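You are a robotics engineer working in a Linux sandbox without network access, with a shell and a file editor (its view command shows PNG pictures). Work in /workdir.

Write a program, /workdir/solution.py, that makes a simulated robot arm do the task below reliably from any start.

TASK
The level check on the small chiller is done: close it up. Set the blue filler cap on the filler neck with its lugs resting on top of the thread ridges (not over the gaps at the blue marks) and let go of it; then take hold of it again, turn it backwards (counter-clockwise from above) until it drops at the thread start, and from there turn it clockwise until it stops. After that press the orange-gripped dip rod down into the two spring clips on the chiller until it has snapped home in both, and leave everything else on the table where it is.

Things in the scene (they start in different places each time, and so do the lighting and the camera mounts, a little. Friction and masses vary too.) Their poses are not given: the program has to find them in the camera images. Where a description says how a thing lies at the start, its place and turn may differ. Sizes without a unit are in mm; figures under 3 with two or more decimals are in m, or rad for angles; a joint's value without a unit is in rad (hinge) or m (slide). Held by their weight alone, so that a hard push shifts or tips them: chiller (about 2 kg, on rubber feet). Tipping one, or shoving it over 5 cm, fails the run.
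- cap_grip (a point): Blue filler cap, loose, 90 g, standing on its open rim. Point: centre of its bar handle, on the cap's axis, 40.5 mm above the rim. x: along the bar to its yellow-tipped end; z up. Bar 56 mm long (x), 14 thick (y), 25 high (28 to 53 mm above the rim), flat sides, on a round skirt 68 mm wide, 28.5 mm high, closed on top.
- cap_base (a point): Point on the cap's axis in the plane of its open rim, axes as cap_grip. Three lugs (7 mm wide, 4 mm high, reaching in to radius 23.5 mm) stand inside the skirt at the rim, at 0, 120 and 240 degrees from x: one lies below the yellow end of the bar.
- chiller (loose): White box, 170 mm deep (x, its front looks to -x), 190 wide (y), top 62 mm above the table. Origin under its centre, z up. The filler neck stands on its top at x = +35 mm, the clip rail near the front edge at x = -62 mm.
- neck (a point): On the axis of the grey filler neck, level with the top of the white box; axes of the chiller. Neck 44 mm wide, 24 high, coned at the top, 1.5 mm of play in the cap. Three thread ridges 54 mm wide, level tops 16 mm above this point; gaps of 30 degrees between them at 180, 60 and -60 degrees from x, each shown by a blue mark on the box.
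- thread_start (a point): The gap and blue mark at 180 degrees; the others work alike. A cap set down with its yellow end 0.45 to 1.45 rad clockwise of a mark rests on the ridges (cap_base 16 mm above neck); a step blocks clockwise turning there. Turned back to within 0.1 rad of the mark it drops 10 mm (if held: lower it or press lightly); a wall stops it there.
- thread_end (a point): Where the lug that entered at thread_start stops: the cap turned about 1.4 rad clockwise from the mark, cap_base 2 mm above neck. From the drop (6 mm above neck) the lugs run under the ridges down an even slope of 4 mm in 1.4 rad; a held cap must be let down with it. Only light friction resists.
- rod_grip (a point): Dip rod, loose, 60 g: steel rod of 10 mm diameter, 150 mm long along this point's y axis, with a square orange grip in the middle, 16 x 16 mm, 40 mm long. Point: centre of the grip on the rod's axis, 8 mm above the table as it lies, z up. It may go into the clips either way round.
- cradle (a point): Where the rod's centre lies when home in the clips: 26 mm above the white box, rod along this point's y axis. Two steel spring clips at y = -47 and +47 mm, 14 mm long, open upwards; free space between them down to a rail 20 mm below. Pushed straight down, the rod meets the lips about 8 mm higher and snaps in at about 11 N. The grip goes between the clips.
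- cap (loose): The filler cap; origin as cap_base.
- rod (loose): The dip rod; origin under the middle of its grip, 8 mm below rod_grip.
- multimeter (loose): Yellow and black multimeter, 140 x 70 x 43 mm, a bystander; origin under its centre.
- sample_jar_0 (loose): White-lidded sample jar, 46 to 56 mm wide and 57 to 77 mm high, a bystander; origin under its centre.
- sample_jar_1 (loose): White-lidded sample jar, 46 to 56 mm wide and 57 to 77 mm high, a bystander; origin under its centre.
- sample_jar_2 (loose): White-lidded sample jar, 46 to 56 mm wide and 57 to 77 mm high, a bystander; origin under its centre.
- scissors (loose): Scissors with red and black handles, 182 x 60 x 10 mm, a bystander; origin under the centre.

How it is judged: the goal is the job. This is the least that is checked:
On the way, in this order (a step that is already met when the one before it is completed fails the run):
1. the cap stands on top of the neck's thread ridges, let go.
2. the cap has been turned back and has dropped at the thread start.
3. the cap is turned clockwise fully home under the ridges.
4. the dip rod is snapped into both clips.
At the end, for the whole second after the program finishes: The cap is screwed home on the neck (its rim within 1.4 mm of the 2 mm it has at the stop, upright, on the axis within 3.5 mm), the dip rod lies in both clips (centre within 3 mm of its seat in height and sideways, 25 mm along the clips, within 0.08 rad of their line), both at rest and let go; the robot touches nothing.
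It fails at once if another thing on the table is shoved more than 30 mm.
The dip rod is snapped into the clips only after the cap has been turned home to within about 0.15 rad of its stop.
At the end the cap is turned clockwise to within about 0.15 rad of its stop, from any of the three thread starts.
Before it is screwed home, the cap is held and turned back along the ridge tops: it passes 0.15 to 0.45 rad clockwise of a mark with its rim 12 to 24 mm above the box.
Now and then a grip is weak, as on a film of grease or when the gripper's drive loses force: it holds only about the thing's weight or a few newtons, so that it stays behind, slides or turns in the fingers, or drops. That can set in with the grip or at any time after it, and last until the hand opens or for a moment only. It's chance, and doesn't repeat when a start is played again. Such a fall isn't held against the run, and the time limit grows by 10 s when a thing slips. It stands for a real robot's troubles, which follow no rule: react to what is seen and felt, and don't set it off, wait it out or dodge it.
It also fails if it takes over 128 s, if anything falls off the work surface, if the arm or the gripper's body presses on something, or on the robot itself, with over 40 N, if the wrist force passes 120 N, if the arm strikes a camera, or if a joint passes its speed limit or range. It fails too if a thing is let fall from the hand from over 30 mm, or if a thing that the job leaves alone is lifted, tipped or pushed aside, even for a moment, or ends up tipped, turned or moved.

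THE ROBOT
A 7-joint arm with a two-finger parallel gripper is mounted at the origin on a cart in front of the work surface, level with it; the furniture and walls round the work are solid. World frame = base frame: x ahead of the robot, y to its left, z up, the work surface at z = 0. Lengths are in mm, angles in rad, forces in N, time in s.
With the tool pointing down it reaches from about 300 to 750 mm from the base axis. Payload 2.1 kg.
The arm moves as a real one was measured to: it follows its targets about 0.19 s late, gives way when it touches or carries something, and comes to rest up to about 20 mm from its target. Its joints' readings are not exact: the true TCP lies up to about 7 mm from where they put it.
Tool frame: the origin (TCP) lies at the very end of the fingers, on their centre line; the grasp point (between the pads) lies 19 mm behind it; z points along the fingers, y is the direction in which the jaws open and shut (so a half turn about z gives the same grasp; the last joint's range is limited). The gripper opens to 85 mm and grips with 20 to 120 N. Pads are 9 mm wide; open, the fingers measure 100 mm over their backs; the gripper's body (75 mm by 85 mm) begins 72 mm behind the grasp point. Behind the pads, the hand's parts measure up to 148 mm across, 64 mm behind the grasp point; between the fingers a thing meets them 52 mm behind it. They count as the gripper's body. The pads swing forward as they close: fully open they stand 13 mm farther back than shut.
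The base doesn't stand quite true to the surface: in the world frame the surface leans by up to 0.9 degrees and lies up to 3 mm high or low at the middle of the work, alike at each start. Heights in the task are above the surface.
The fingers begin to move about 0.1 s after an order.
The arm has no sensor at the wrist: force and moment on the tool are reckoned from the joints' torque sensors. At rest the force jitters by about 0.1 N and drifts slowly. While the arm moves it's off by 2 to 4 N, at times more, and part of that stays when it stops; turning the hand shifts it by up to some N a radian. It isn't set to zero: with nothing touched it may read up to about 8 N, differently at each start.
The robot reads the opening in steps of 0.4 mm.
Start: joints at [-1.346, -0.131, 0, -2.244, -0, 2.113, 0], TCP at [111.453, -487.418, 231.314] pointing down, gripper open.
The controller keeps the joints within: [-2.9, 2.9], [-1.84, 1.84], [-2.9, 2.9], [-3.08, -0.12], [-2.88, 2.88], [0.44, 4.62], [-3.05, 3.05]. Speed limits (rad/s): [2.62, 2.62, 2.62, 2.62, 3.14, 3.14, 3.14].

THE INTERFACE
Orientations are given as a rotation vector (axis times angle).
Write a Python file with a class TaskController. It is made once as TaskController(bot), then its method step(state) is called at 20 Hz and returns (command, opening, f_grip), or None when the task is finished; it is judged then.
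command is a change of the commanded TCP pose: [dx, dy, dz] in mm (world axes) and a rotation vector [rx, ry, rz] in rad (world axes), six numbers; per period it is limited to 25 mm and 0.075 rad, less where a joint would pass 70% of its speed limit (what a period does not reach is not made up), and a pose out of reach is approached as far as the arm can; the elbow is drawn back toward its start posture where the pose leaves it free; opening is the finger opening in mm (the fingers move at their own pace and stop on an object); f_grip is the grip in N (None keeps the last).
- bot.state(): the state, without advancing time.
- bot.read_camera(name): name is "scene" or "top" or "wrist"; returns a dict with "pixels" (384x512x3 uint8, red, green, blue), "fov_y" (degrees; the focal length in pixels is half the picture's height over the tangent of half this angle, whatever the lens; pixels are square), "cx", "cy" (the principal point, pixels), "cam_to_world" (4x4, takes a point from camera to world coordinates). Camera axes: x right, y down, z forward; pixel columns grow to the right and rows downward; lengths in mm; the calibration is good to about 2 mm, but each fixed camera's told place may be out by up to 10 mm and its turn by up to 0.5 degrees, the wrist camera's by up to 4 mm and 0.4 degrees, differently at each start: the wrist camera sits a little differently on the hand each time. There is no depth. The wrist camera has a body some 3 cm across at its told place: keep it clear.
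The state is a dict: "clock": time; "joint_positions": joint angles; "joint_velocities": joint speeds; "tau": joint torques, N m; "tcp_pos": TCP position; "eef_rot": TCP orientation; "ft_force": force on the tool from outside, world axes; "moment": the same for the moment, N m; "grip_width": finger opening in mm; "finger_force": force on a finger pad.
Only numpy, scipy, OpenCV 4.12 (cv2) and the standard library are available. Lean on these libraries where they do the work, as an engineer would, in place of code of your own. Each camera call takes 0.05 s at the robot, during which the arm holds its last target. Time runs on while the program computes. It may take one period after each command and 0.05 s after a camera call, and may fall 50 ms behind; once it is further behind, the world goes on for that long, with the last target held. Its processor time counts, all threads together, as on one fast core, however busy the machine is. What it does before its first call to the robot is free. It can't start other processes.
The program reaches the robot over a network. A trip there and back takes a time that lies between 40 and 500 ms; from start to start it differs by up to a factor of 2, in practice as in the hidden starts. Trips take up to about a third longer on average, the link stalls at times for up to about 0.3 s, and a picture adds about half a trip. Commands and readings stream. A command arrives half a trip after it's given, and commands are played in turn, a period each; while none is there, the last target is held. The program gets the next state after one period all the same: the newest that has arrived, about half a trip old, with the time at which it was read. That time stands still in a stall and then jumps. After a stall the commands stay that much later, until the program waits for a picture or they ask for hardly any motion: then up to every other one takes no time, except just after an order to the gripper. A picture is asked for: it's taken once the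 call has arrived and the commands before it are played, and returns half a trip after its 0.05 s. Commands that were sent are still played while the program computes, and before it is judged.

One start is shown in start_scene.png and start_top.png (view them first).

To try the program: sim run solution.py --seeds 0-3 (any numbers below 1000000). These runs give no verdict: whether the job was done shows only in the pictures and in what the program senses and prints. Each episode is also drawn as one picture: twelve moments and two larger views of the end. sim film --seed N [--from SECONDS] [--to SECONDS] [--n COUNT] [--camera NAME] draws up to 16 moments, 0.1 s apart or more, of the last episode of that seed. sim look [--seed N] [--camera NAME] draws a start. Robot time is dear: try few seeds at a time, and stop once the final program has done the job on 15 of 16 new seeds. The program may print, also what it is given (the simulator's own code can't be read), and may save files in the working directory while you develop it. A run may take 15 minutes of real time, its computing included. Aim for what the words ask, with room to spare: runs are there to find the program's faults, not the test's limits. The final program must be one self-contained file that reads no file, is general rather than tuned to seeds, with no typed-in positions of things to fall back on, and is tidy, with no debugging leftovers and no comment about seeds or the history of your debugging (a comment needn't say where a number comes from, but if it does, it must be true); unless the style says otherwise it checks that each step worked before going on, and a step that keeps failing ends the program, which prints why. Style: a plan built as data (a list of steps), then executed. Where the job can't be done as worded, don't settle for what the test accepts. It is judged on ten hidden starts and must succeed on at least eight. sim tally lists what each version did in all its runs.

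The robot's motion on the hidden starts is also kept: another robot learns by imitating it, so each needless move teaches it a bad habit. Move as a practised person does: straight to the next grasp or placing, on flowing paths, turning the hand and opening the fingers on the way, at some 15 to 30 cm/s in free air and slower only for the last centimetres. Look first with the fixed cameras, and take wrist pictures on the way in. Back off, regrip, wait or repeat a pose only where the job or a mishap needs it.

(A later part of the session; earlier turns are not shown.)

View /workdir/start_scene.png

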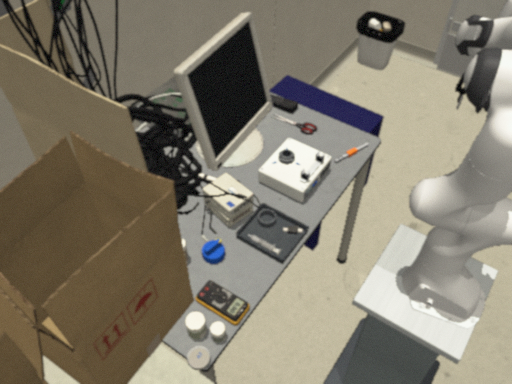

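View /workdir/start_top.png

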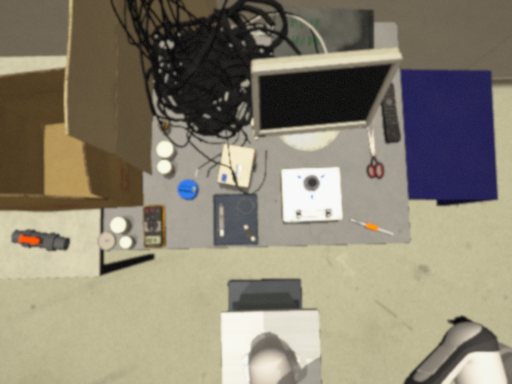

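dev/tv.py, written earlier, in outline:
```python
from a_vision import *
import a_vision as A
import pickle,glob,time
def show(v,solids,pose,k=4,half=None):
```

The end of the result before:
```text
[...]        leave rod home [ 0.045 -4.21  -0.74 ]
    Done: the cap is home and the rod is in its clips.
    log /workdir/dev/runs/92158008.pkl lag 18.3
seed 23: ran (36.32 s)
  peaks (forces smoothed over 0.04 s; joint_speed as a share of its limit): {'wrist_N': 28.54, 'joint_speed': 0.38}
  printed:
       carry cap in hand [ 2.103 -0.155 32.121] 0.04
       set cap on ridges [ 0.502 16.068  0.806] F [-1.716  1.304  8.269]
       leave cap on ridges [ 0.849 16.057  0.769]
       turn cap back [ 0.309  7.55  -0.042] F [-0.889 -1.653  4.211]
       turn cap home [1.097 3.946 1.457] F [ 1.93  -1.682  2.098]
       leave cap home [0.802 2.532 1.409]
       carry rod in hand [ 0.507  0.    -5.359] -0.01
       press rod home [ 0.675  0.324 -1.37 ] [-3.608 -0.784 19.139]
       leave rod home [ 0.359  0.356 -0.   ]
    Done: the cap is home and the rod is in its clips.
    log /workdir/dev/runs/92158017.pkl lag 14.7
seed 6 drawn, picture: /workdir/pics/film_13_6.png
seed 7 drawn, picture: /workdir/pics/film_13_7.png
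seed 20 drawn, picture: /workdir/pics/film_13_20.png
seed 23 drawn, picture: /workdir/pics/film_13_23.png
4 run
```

```bash
cd /workdir/dev; python3 pl.py 92158008 >/dev/null; cp ../m2.png /tmp/a.png; python3 pl.py 92157989; cp ../m.png /tmp/p7.png; cp ../m2.png /tmp/b.png; python3 pl.py 92158039 ; python3 -c "
import cv2,numpy as np
cv2.imwrite('../m2.png',np.vstack([cv2.imread('/tmp/%s.png'%r) for r in 'ab']))"; python3 replay.py 92158008 92158017 92157989 92158039
```

View /workdir/m.png

View /workdir/m2.png

```text
0.0 reach cap | 5.2 take cap | 7.6 carry cap | 11.4 set cap on ridges | 13.4 leave cap on ridges | 13.8 retake cap | 15.2 turn cap back | 18.0 turn cap home | 21.1 leave cap home | 21.6 reach rod | 24.2 take rod | 26.6 carry rod | 29.4 press rod home | 32.0 leave rod home | 32.5 withdraw | 
 reach cap measure_cap [443.877 369.099  -1.33    0.015   0.005  -0.805]
 carry cap measure_chiller [ 481.726 -153.677   62.754    0.015    0.005    0.253]
 carry cap measure_cap [ 515.137 -144.792  134.387    0.015    0.005    0.402]
 leave cap on ridges measure_chiller [ 481.759 -153.812   62.824    0.014    0.005    0.253]
 leave cap on ridges measure_cap [ 516.583 -143.617   78.225    0.015    0.005    0.58 ]
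 leave cap home measure_chiller [ 482.028 -153.804   63.141    0.014    0.005    0.252]
 leave cap home measure_cap [ 516.046 -145.27    64.815    0.015    0.005   -0.116]
 reach rod measure_rod [ 474.279 -363.059   12.001    0.018    0.005    1.004]
 carry rod measure_chiller [ 481.109 -153.934   63.129    0.015    0.005    0.251]
 carry rod measure_rod [ 424.006 -173.303  148.715    0.016    0.009    1.794]
 leave rod home measure_chiller [ 481.583 -153.925   63.278    0.015    0.005    0.251]
 leave rod home measure_rod [ 421.837 -169.371   91.681    0.018    0.014    1.824]0.0 reach cap | 5.1 take cap | 7.4 carry cap | 11.1 set cap on ridges | 12.9 leave cap on ridges | 13.4 retake cap | 14.6 turn cap back | 17.6 turn cap home | 20.8 leave cap home | 21.2 reach rod | 24.1 take rod | 26.6 carry rod | 29.6 press rod home | 32.2 leave rod home | 32.7 withdraw | 
 reach cap measure_cap [580.657 240.187  -1.91    0.015   0.005   3.083]
 carry cap measure_chiller [ 548.359 -253.643   62.82     0.015    0.006   -0.075]
 carry cap measure_cap [ 587.288 -259.895  133.954    0.015    0.005    2.288]
 leave cap on ridges measure_chiller [ 548.435 -253.647   62.872    0.015    0.006   -0.076]
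 leave cap on ridges measure_cap [ 584.566 -256.133   77.696    0.015    0.005    2.27 ]
 leave cap home measure_chiller [ 548.15  -253.563   62.921    0.015    0.005   -0.077]
 leave cap home measure_cap [ 582.829 -257.542   63.561    0.015    0.005    1.664]
 reach rod measure_rod [ 525.676 -409.478    8.478    0.017    0.006   -3.106]
 carry rod measure_chiller [ 548.515 -253.065   63.273    0.014    0.006   -0.077]
 carry rod measure_rod [ 488.216 -250.367  144.575    0.016    0.008    1.486]
 leave rod home measure_chiller [ 548.513 -253.046   63.621    0.014    0.006   -0.077]
 leave rod home measure_rod [ 487.081 -246.611   89.233    0.019    0.011    1.494]92158008 pads [0.67] [-0.863  1.069 -1.887]
  reach cap             [488.7 270.1   1. ] over plane 2.7 [0.86]
  carry cap             box [ 476.5 -246.8   64.7] 0.013 in hand [ 4.5 -0.1 34.6] 0.003 [0.69, 0.61]
  leave cap on ridges   box [ 476.9 -246.2   65.5] 0.014 seat [ 1.1 -0.  15.6] ang 0.785 dyaw 0.007 [0.59, 0.67]
  leave cap home        box [ 476.9 -245.8   65. ] 0.015 seat [-0.2 -0.9  2.2] ang 1.409 dyaw 0.044 [0.49, 0.61]
  reach rod             [ 491.5 -410.1   10.8] over plane 8.7 [0.88]
  carry rod             box [ 475.9 -245.8   64.1] 0.014 in hand [  0.8  -0.  -10.2] 0.022 [0.6, 0.79]
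  leave rod home        box [ 476.3 -245.4   64.3] 0.013 seat [ 0.1 -4.2 -0.4] [0.53, 0.97]
92158017 pads [0.92] [-1.765  1.586  0.118]
  reach cap             [ 515.  -318.6    1.8] over plane 0.6 [0.88]
  carry cap             box [ 483.  -148.9   63.7] -0.235 in hand [ 2.1 -0.1 32.2] 0.036 [0.83, 0.64]
  leave cap on ridges   box [ 482.9 -149.2   63.6] -0.234 seat [ 0.8  0.2 16.1] ang 0.769 dyaw -0.002 [0.74, 0.61]
  leave cap home        box [ 483.2 -149.2   63.5] -0.234 seat [ 0.1 -0.8  2.5] ang 1.409 dyaw 0.047 [0.74, 0.62]
  reach rod             [446.  258.4   8.7] over plane 9.6 [0.9]
  carry rod             box [ 482.1 -150.    63.6] -0.235 in hand [ 0.5 -0.  -5.4] -0.009 [0.58, 0.84]
  leave rod home        box [ 484.8 -151.5   59.8] -0.233 seat [-2.5  0.8  3.6] [0.42, 1.0]
92157989 pads [0.96] [-1.214 -0.028 -2.157]
  reach cap             [443.9 369.3  -1.6] over plane -0.1 [0.87]
  carry cap             box [ 481.8 -153.6   62.9] 0.253 in hand [-4.  -0.2 33.9] 0.084 [0.79, 0.58]
  leave cap on ridges   box [ 481.7 -153.8   62.9] 0.253 seat [ 1.   1.1 15.9] ang 0.720 dyaw -0.006 [0.69, 0.64]
  leave cap home        box [ 482.1 -153.7   63.4] 0.252 seat [ 0.  -0.2  2. ] ang 1.415 dyaw 0.040 [0.61, 0.65]
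  reach rod             [ 474.4 -362.9   12.1] over plane 10.0 [1.0]
  carry rod             box [ 481.2 -153.7   63.1] 0.252 in hand [-2.7 -0.1 -8.8] 0.008 [0.56, 0.87]
  leave rod home        box [ 481.6 -153.8   63.5] 0.251 seat [-0.1 -0.2  1.2] [0.47, 1.0]
92158039 pads [0.87] [-0.818  2.471  0.125]
  reach cap             [580.7 240.3  -2. ] over plane 0.8 [0.88]
  carry cap             box [ 548.4 -253.6   63. ] -0.075 in hand [ 1.5  0.1 32.6] -0.007 [0.72, 0.6]
  leave cap on ridges   box [ 548.4 -253.6   63. ] -0.076 seat [ 1.   0.2 15.3] ang 0.796 dyaw 0.008 [0.73, 0.62]
  leave cap home        box [ 548.1 -253.5   63.1] -0.077 seat [-0.1 -1.3  1.1] ang 1.402 dyaw 0.048 [0.51, 0.63]
  reach rod             [ 525.7 -409.4    8.5] over plane 7.0 [1.0]
  carry rod             box [ 548.4 -252.9   64. ] -0.076 in hand [ 0.5 -0.  -6.2] -0.022 [0.59, 0.84]
  leave rod home        box [ 548.5 -252.9   64.1] -0.077 seat [-0.   1.5 -1.7] [0.47, 1.0]
```

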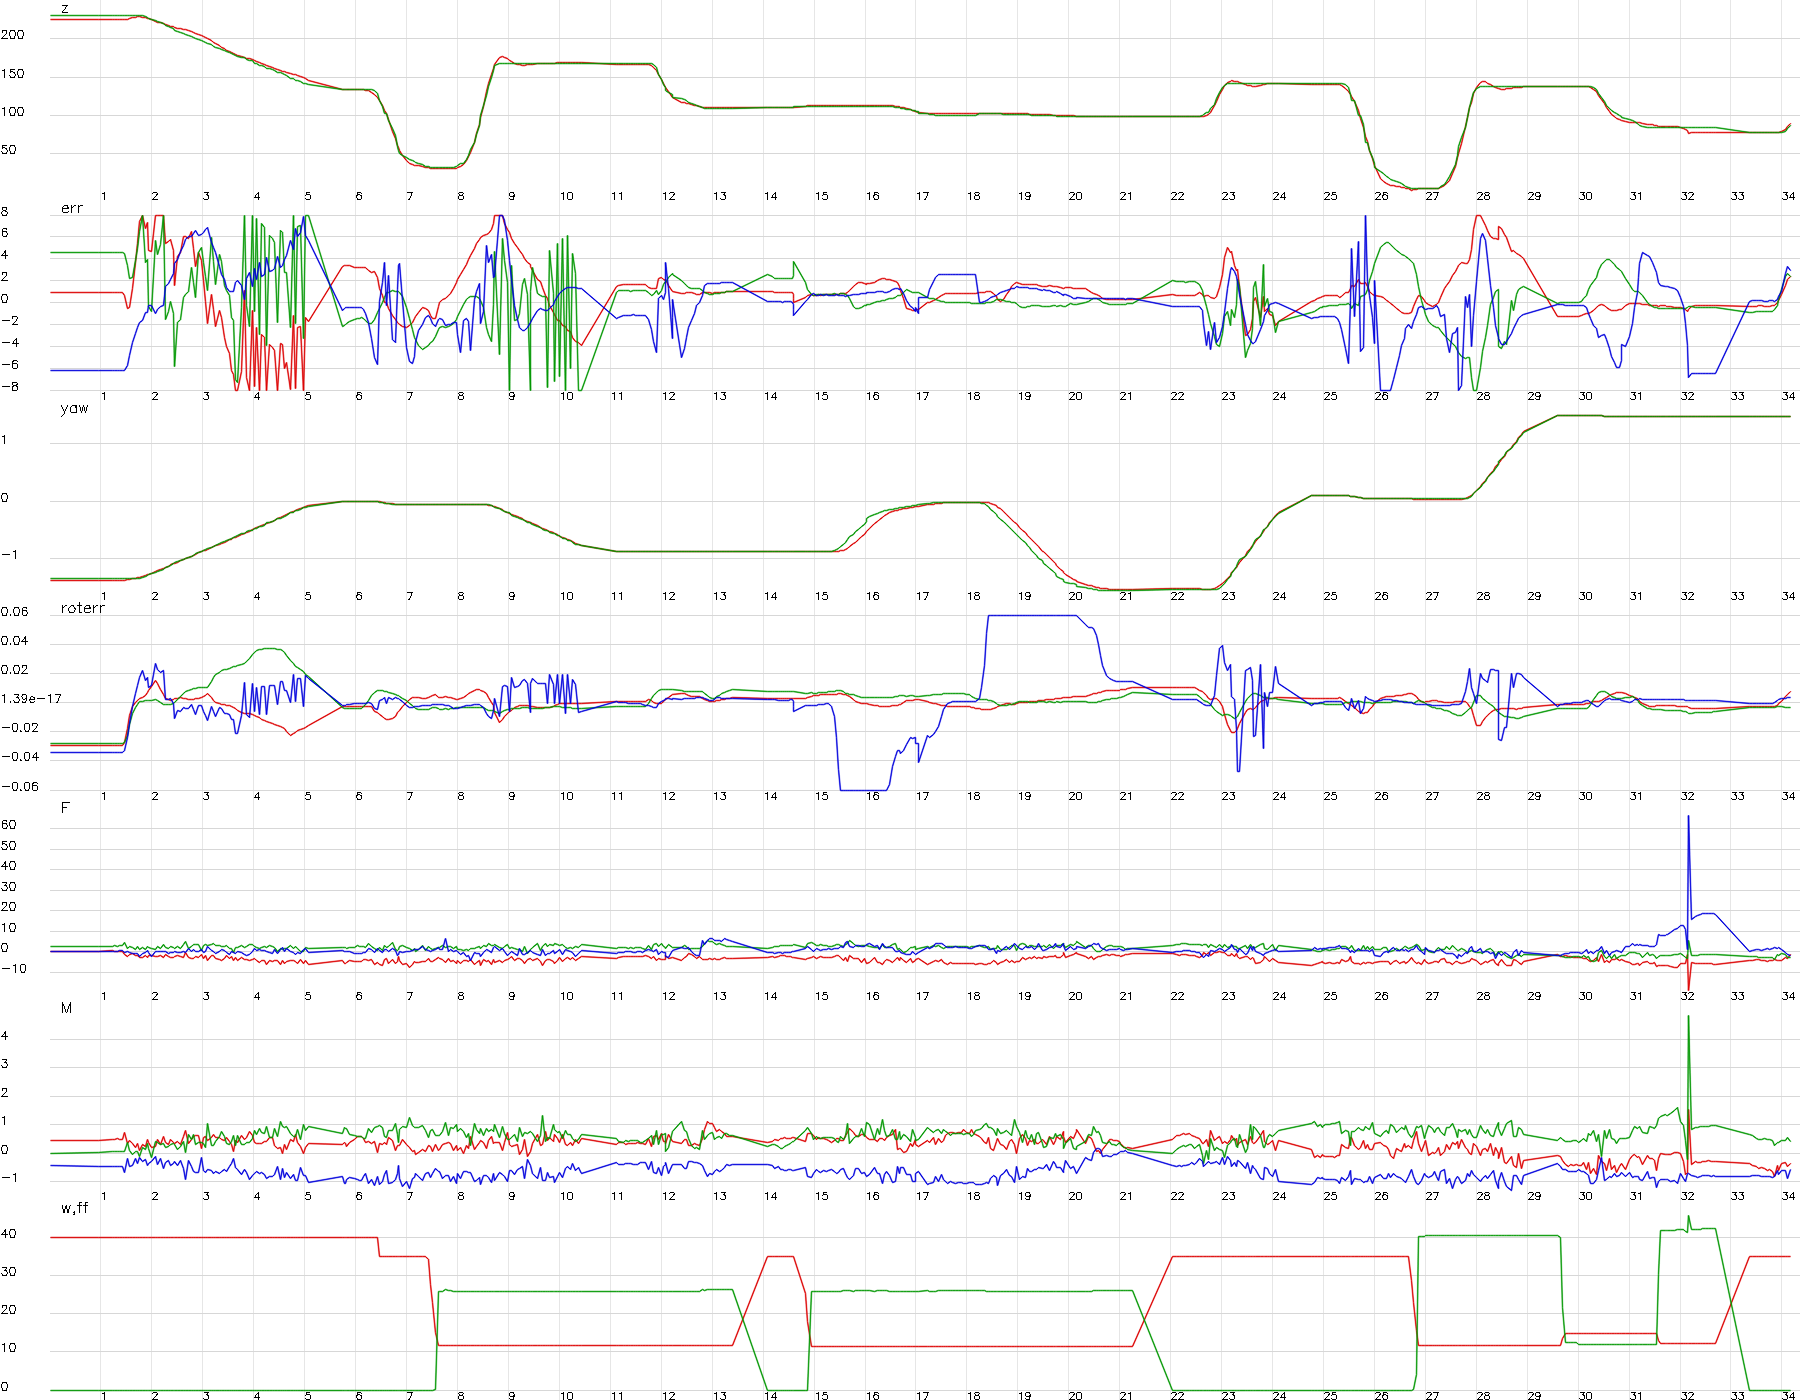

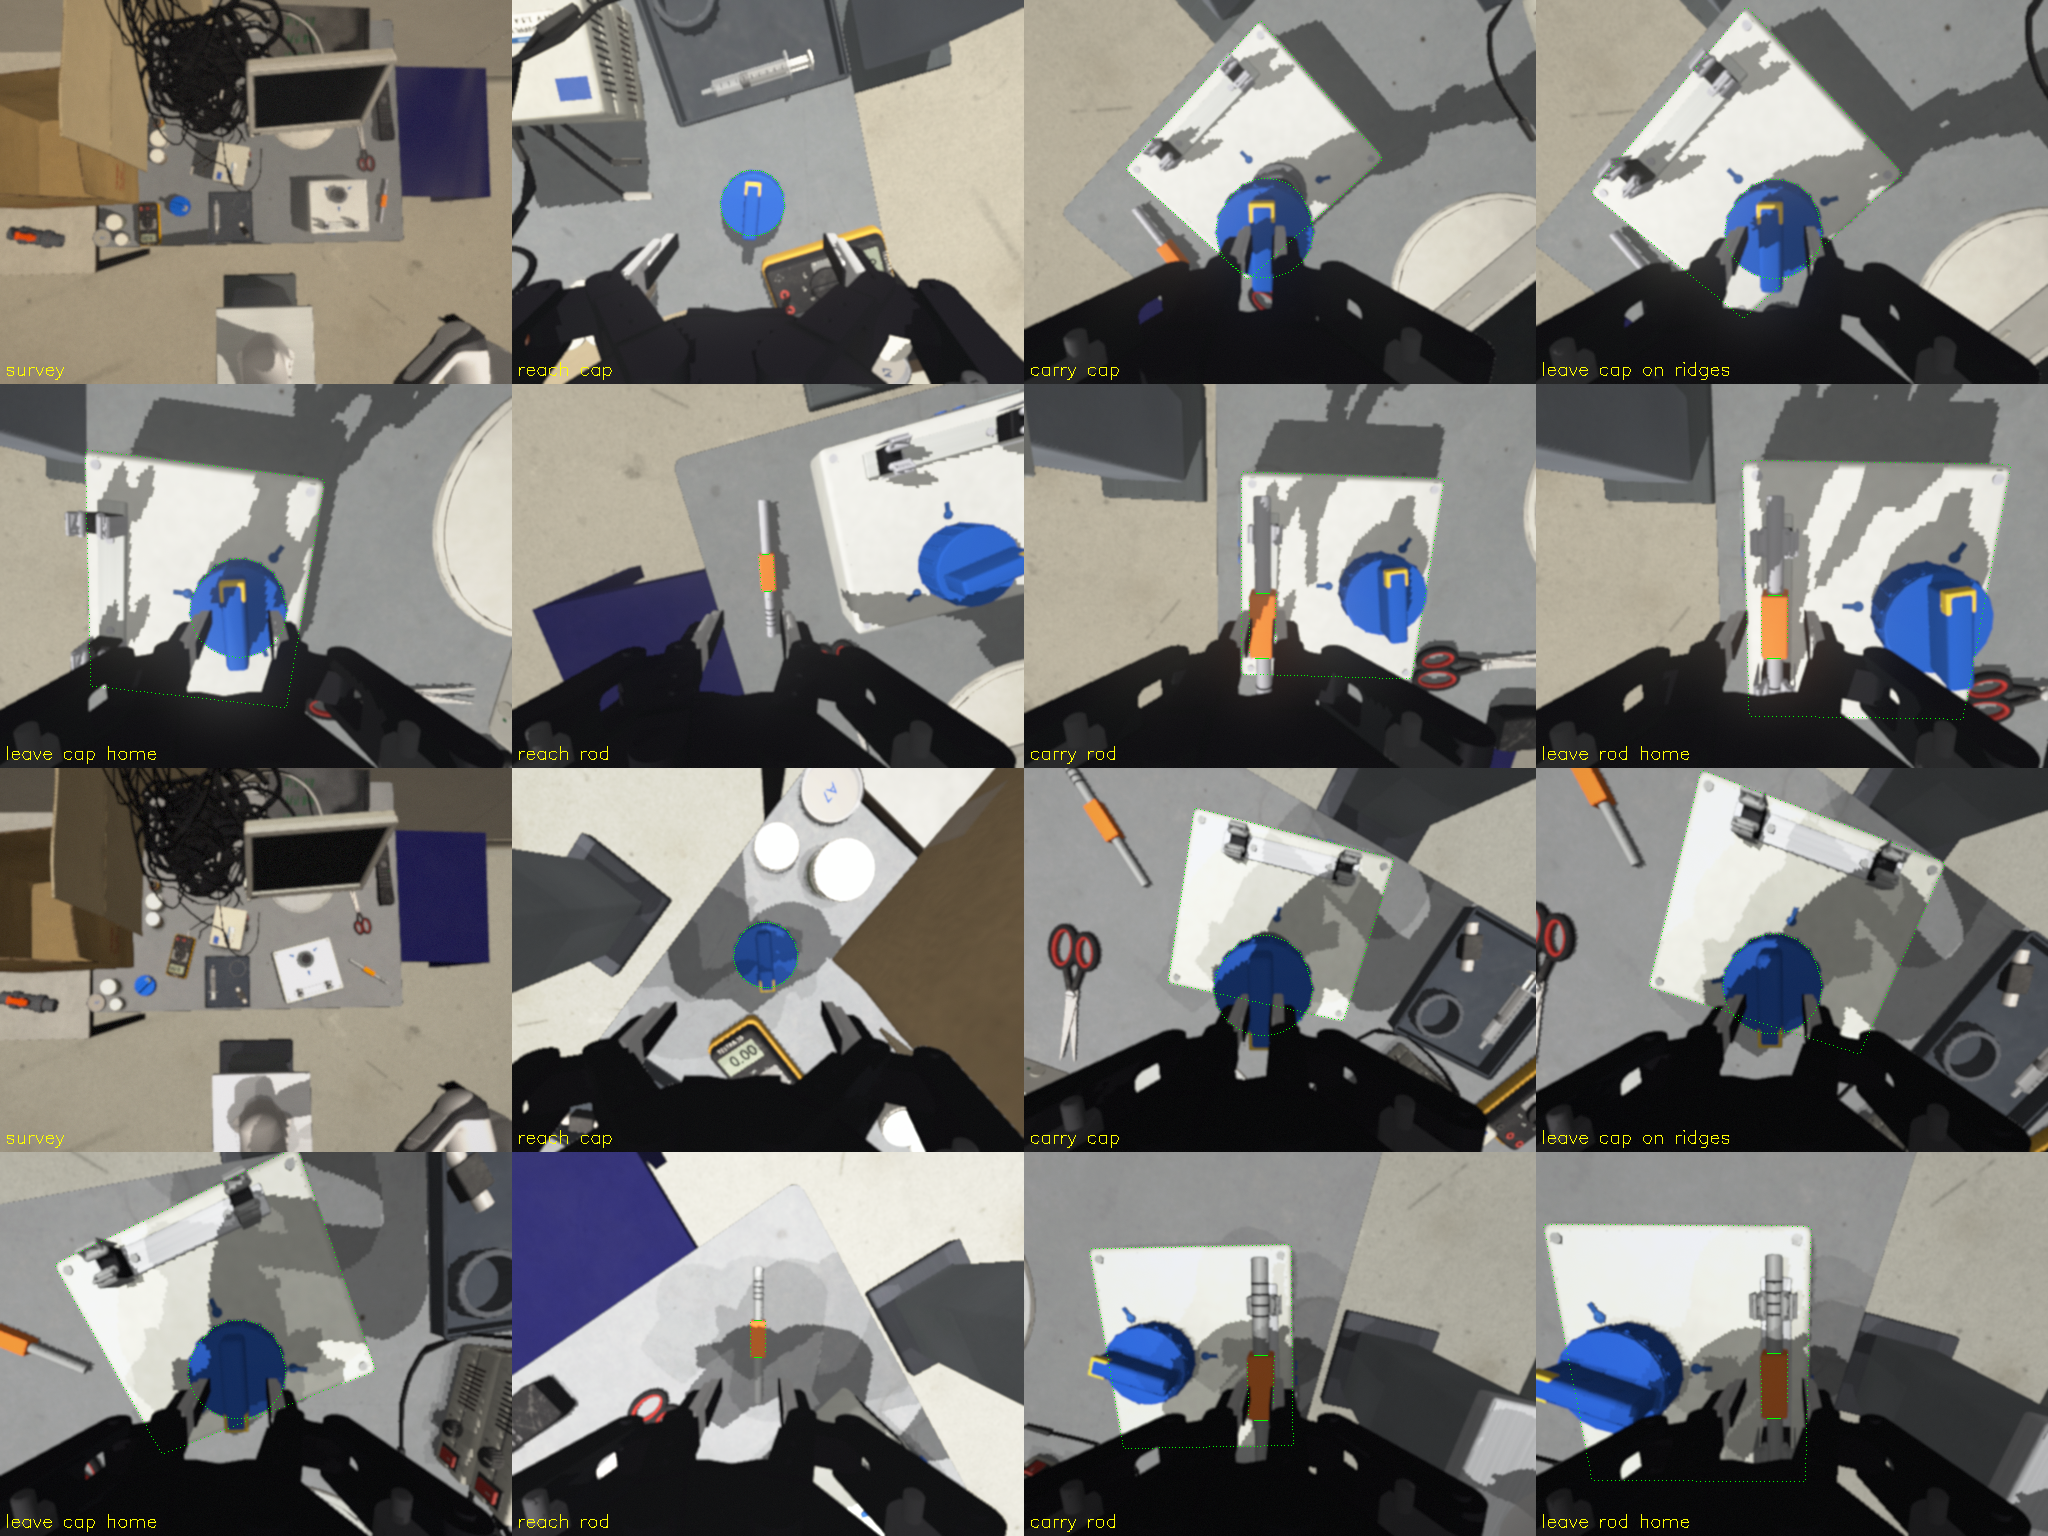

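```bash
cd /workdir/dev; cat > ushape.py <<'E'
from tv import *
T=[]
for f in sorted(glob.glob('runs/92158*.pkl')+glob.glob('runs/92157*.pkl')):
    log,pics=pickle.load(open(f,'rb'));row=[]
    for p in pics:
        for n,cam,g,r in p.get('m',[]):
            if n=='measure_cap' and 'carry' not in p['step']:
                v=View(p['shot']);v.camera=Pose(*cam);X,Y=np.meshgrid(np.arange(10,35,.1),np.arange(-12.5,12.5,.1))
                u=v.project(Pose(*r).world(np.dstack([X,Y,X*0+52])));im=np.dstack([sample(c,u) for c in (v.blue,v.green,v.red)]).astype(np.uint8)
                im[::50,:]=255;im[:,::50]=255;row.append(im)
    T.append(np.vstack(row))
cv2.imwrite('../m.png',np.hstack(T))
E
python3 ushape.py; python3 - <<'E'
import pickle,numpy as np
log,pics=pickle.load(open('/workdir/dev/runs/92157989.pkl','rb'))
F=np.array([l['st']['ft_force'] for l in log if 3<l['st']['clock']<11]);print(F.min(0),F.max(0),np.median(F,0))
E
```

View /workdir/m.png

```text
[-3.80939827 -4.04374651 -3.04837323] [ 2.725523    1.70711259 14.82857543] [-0.4739726  -1.30173901 -0.18294957]
```

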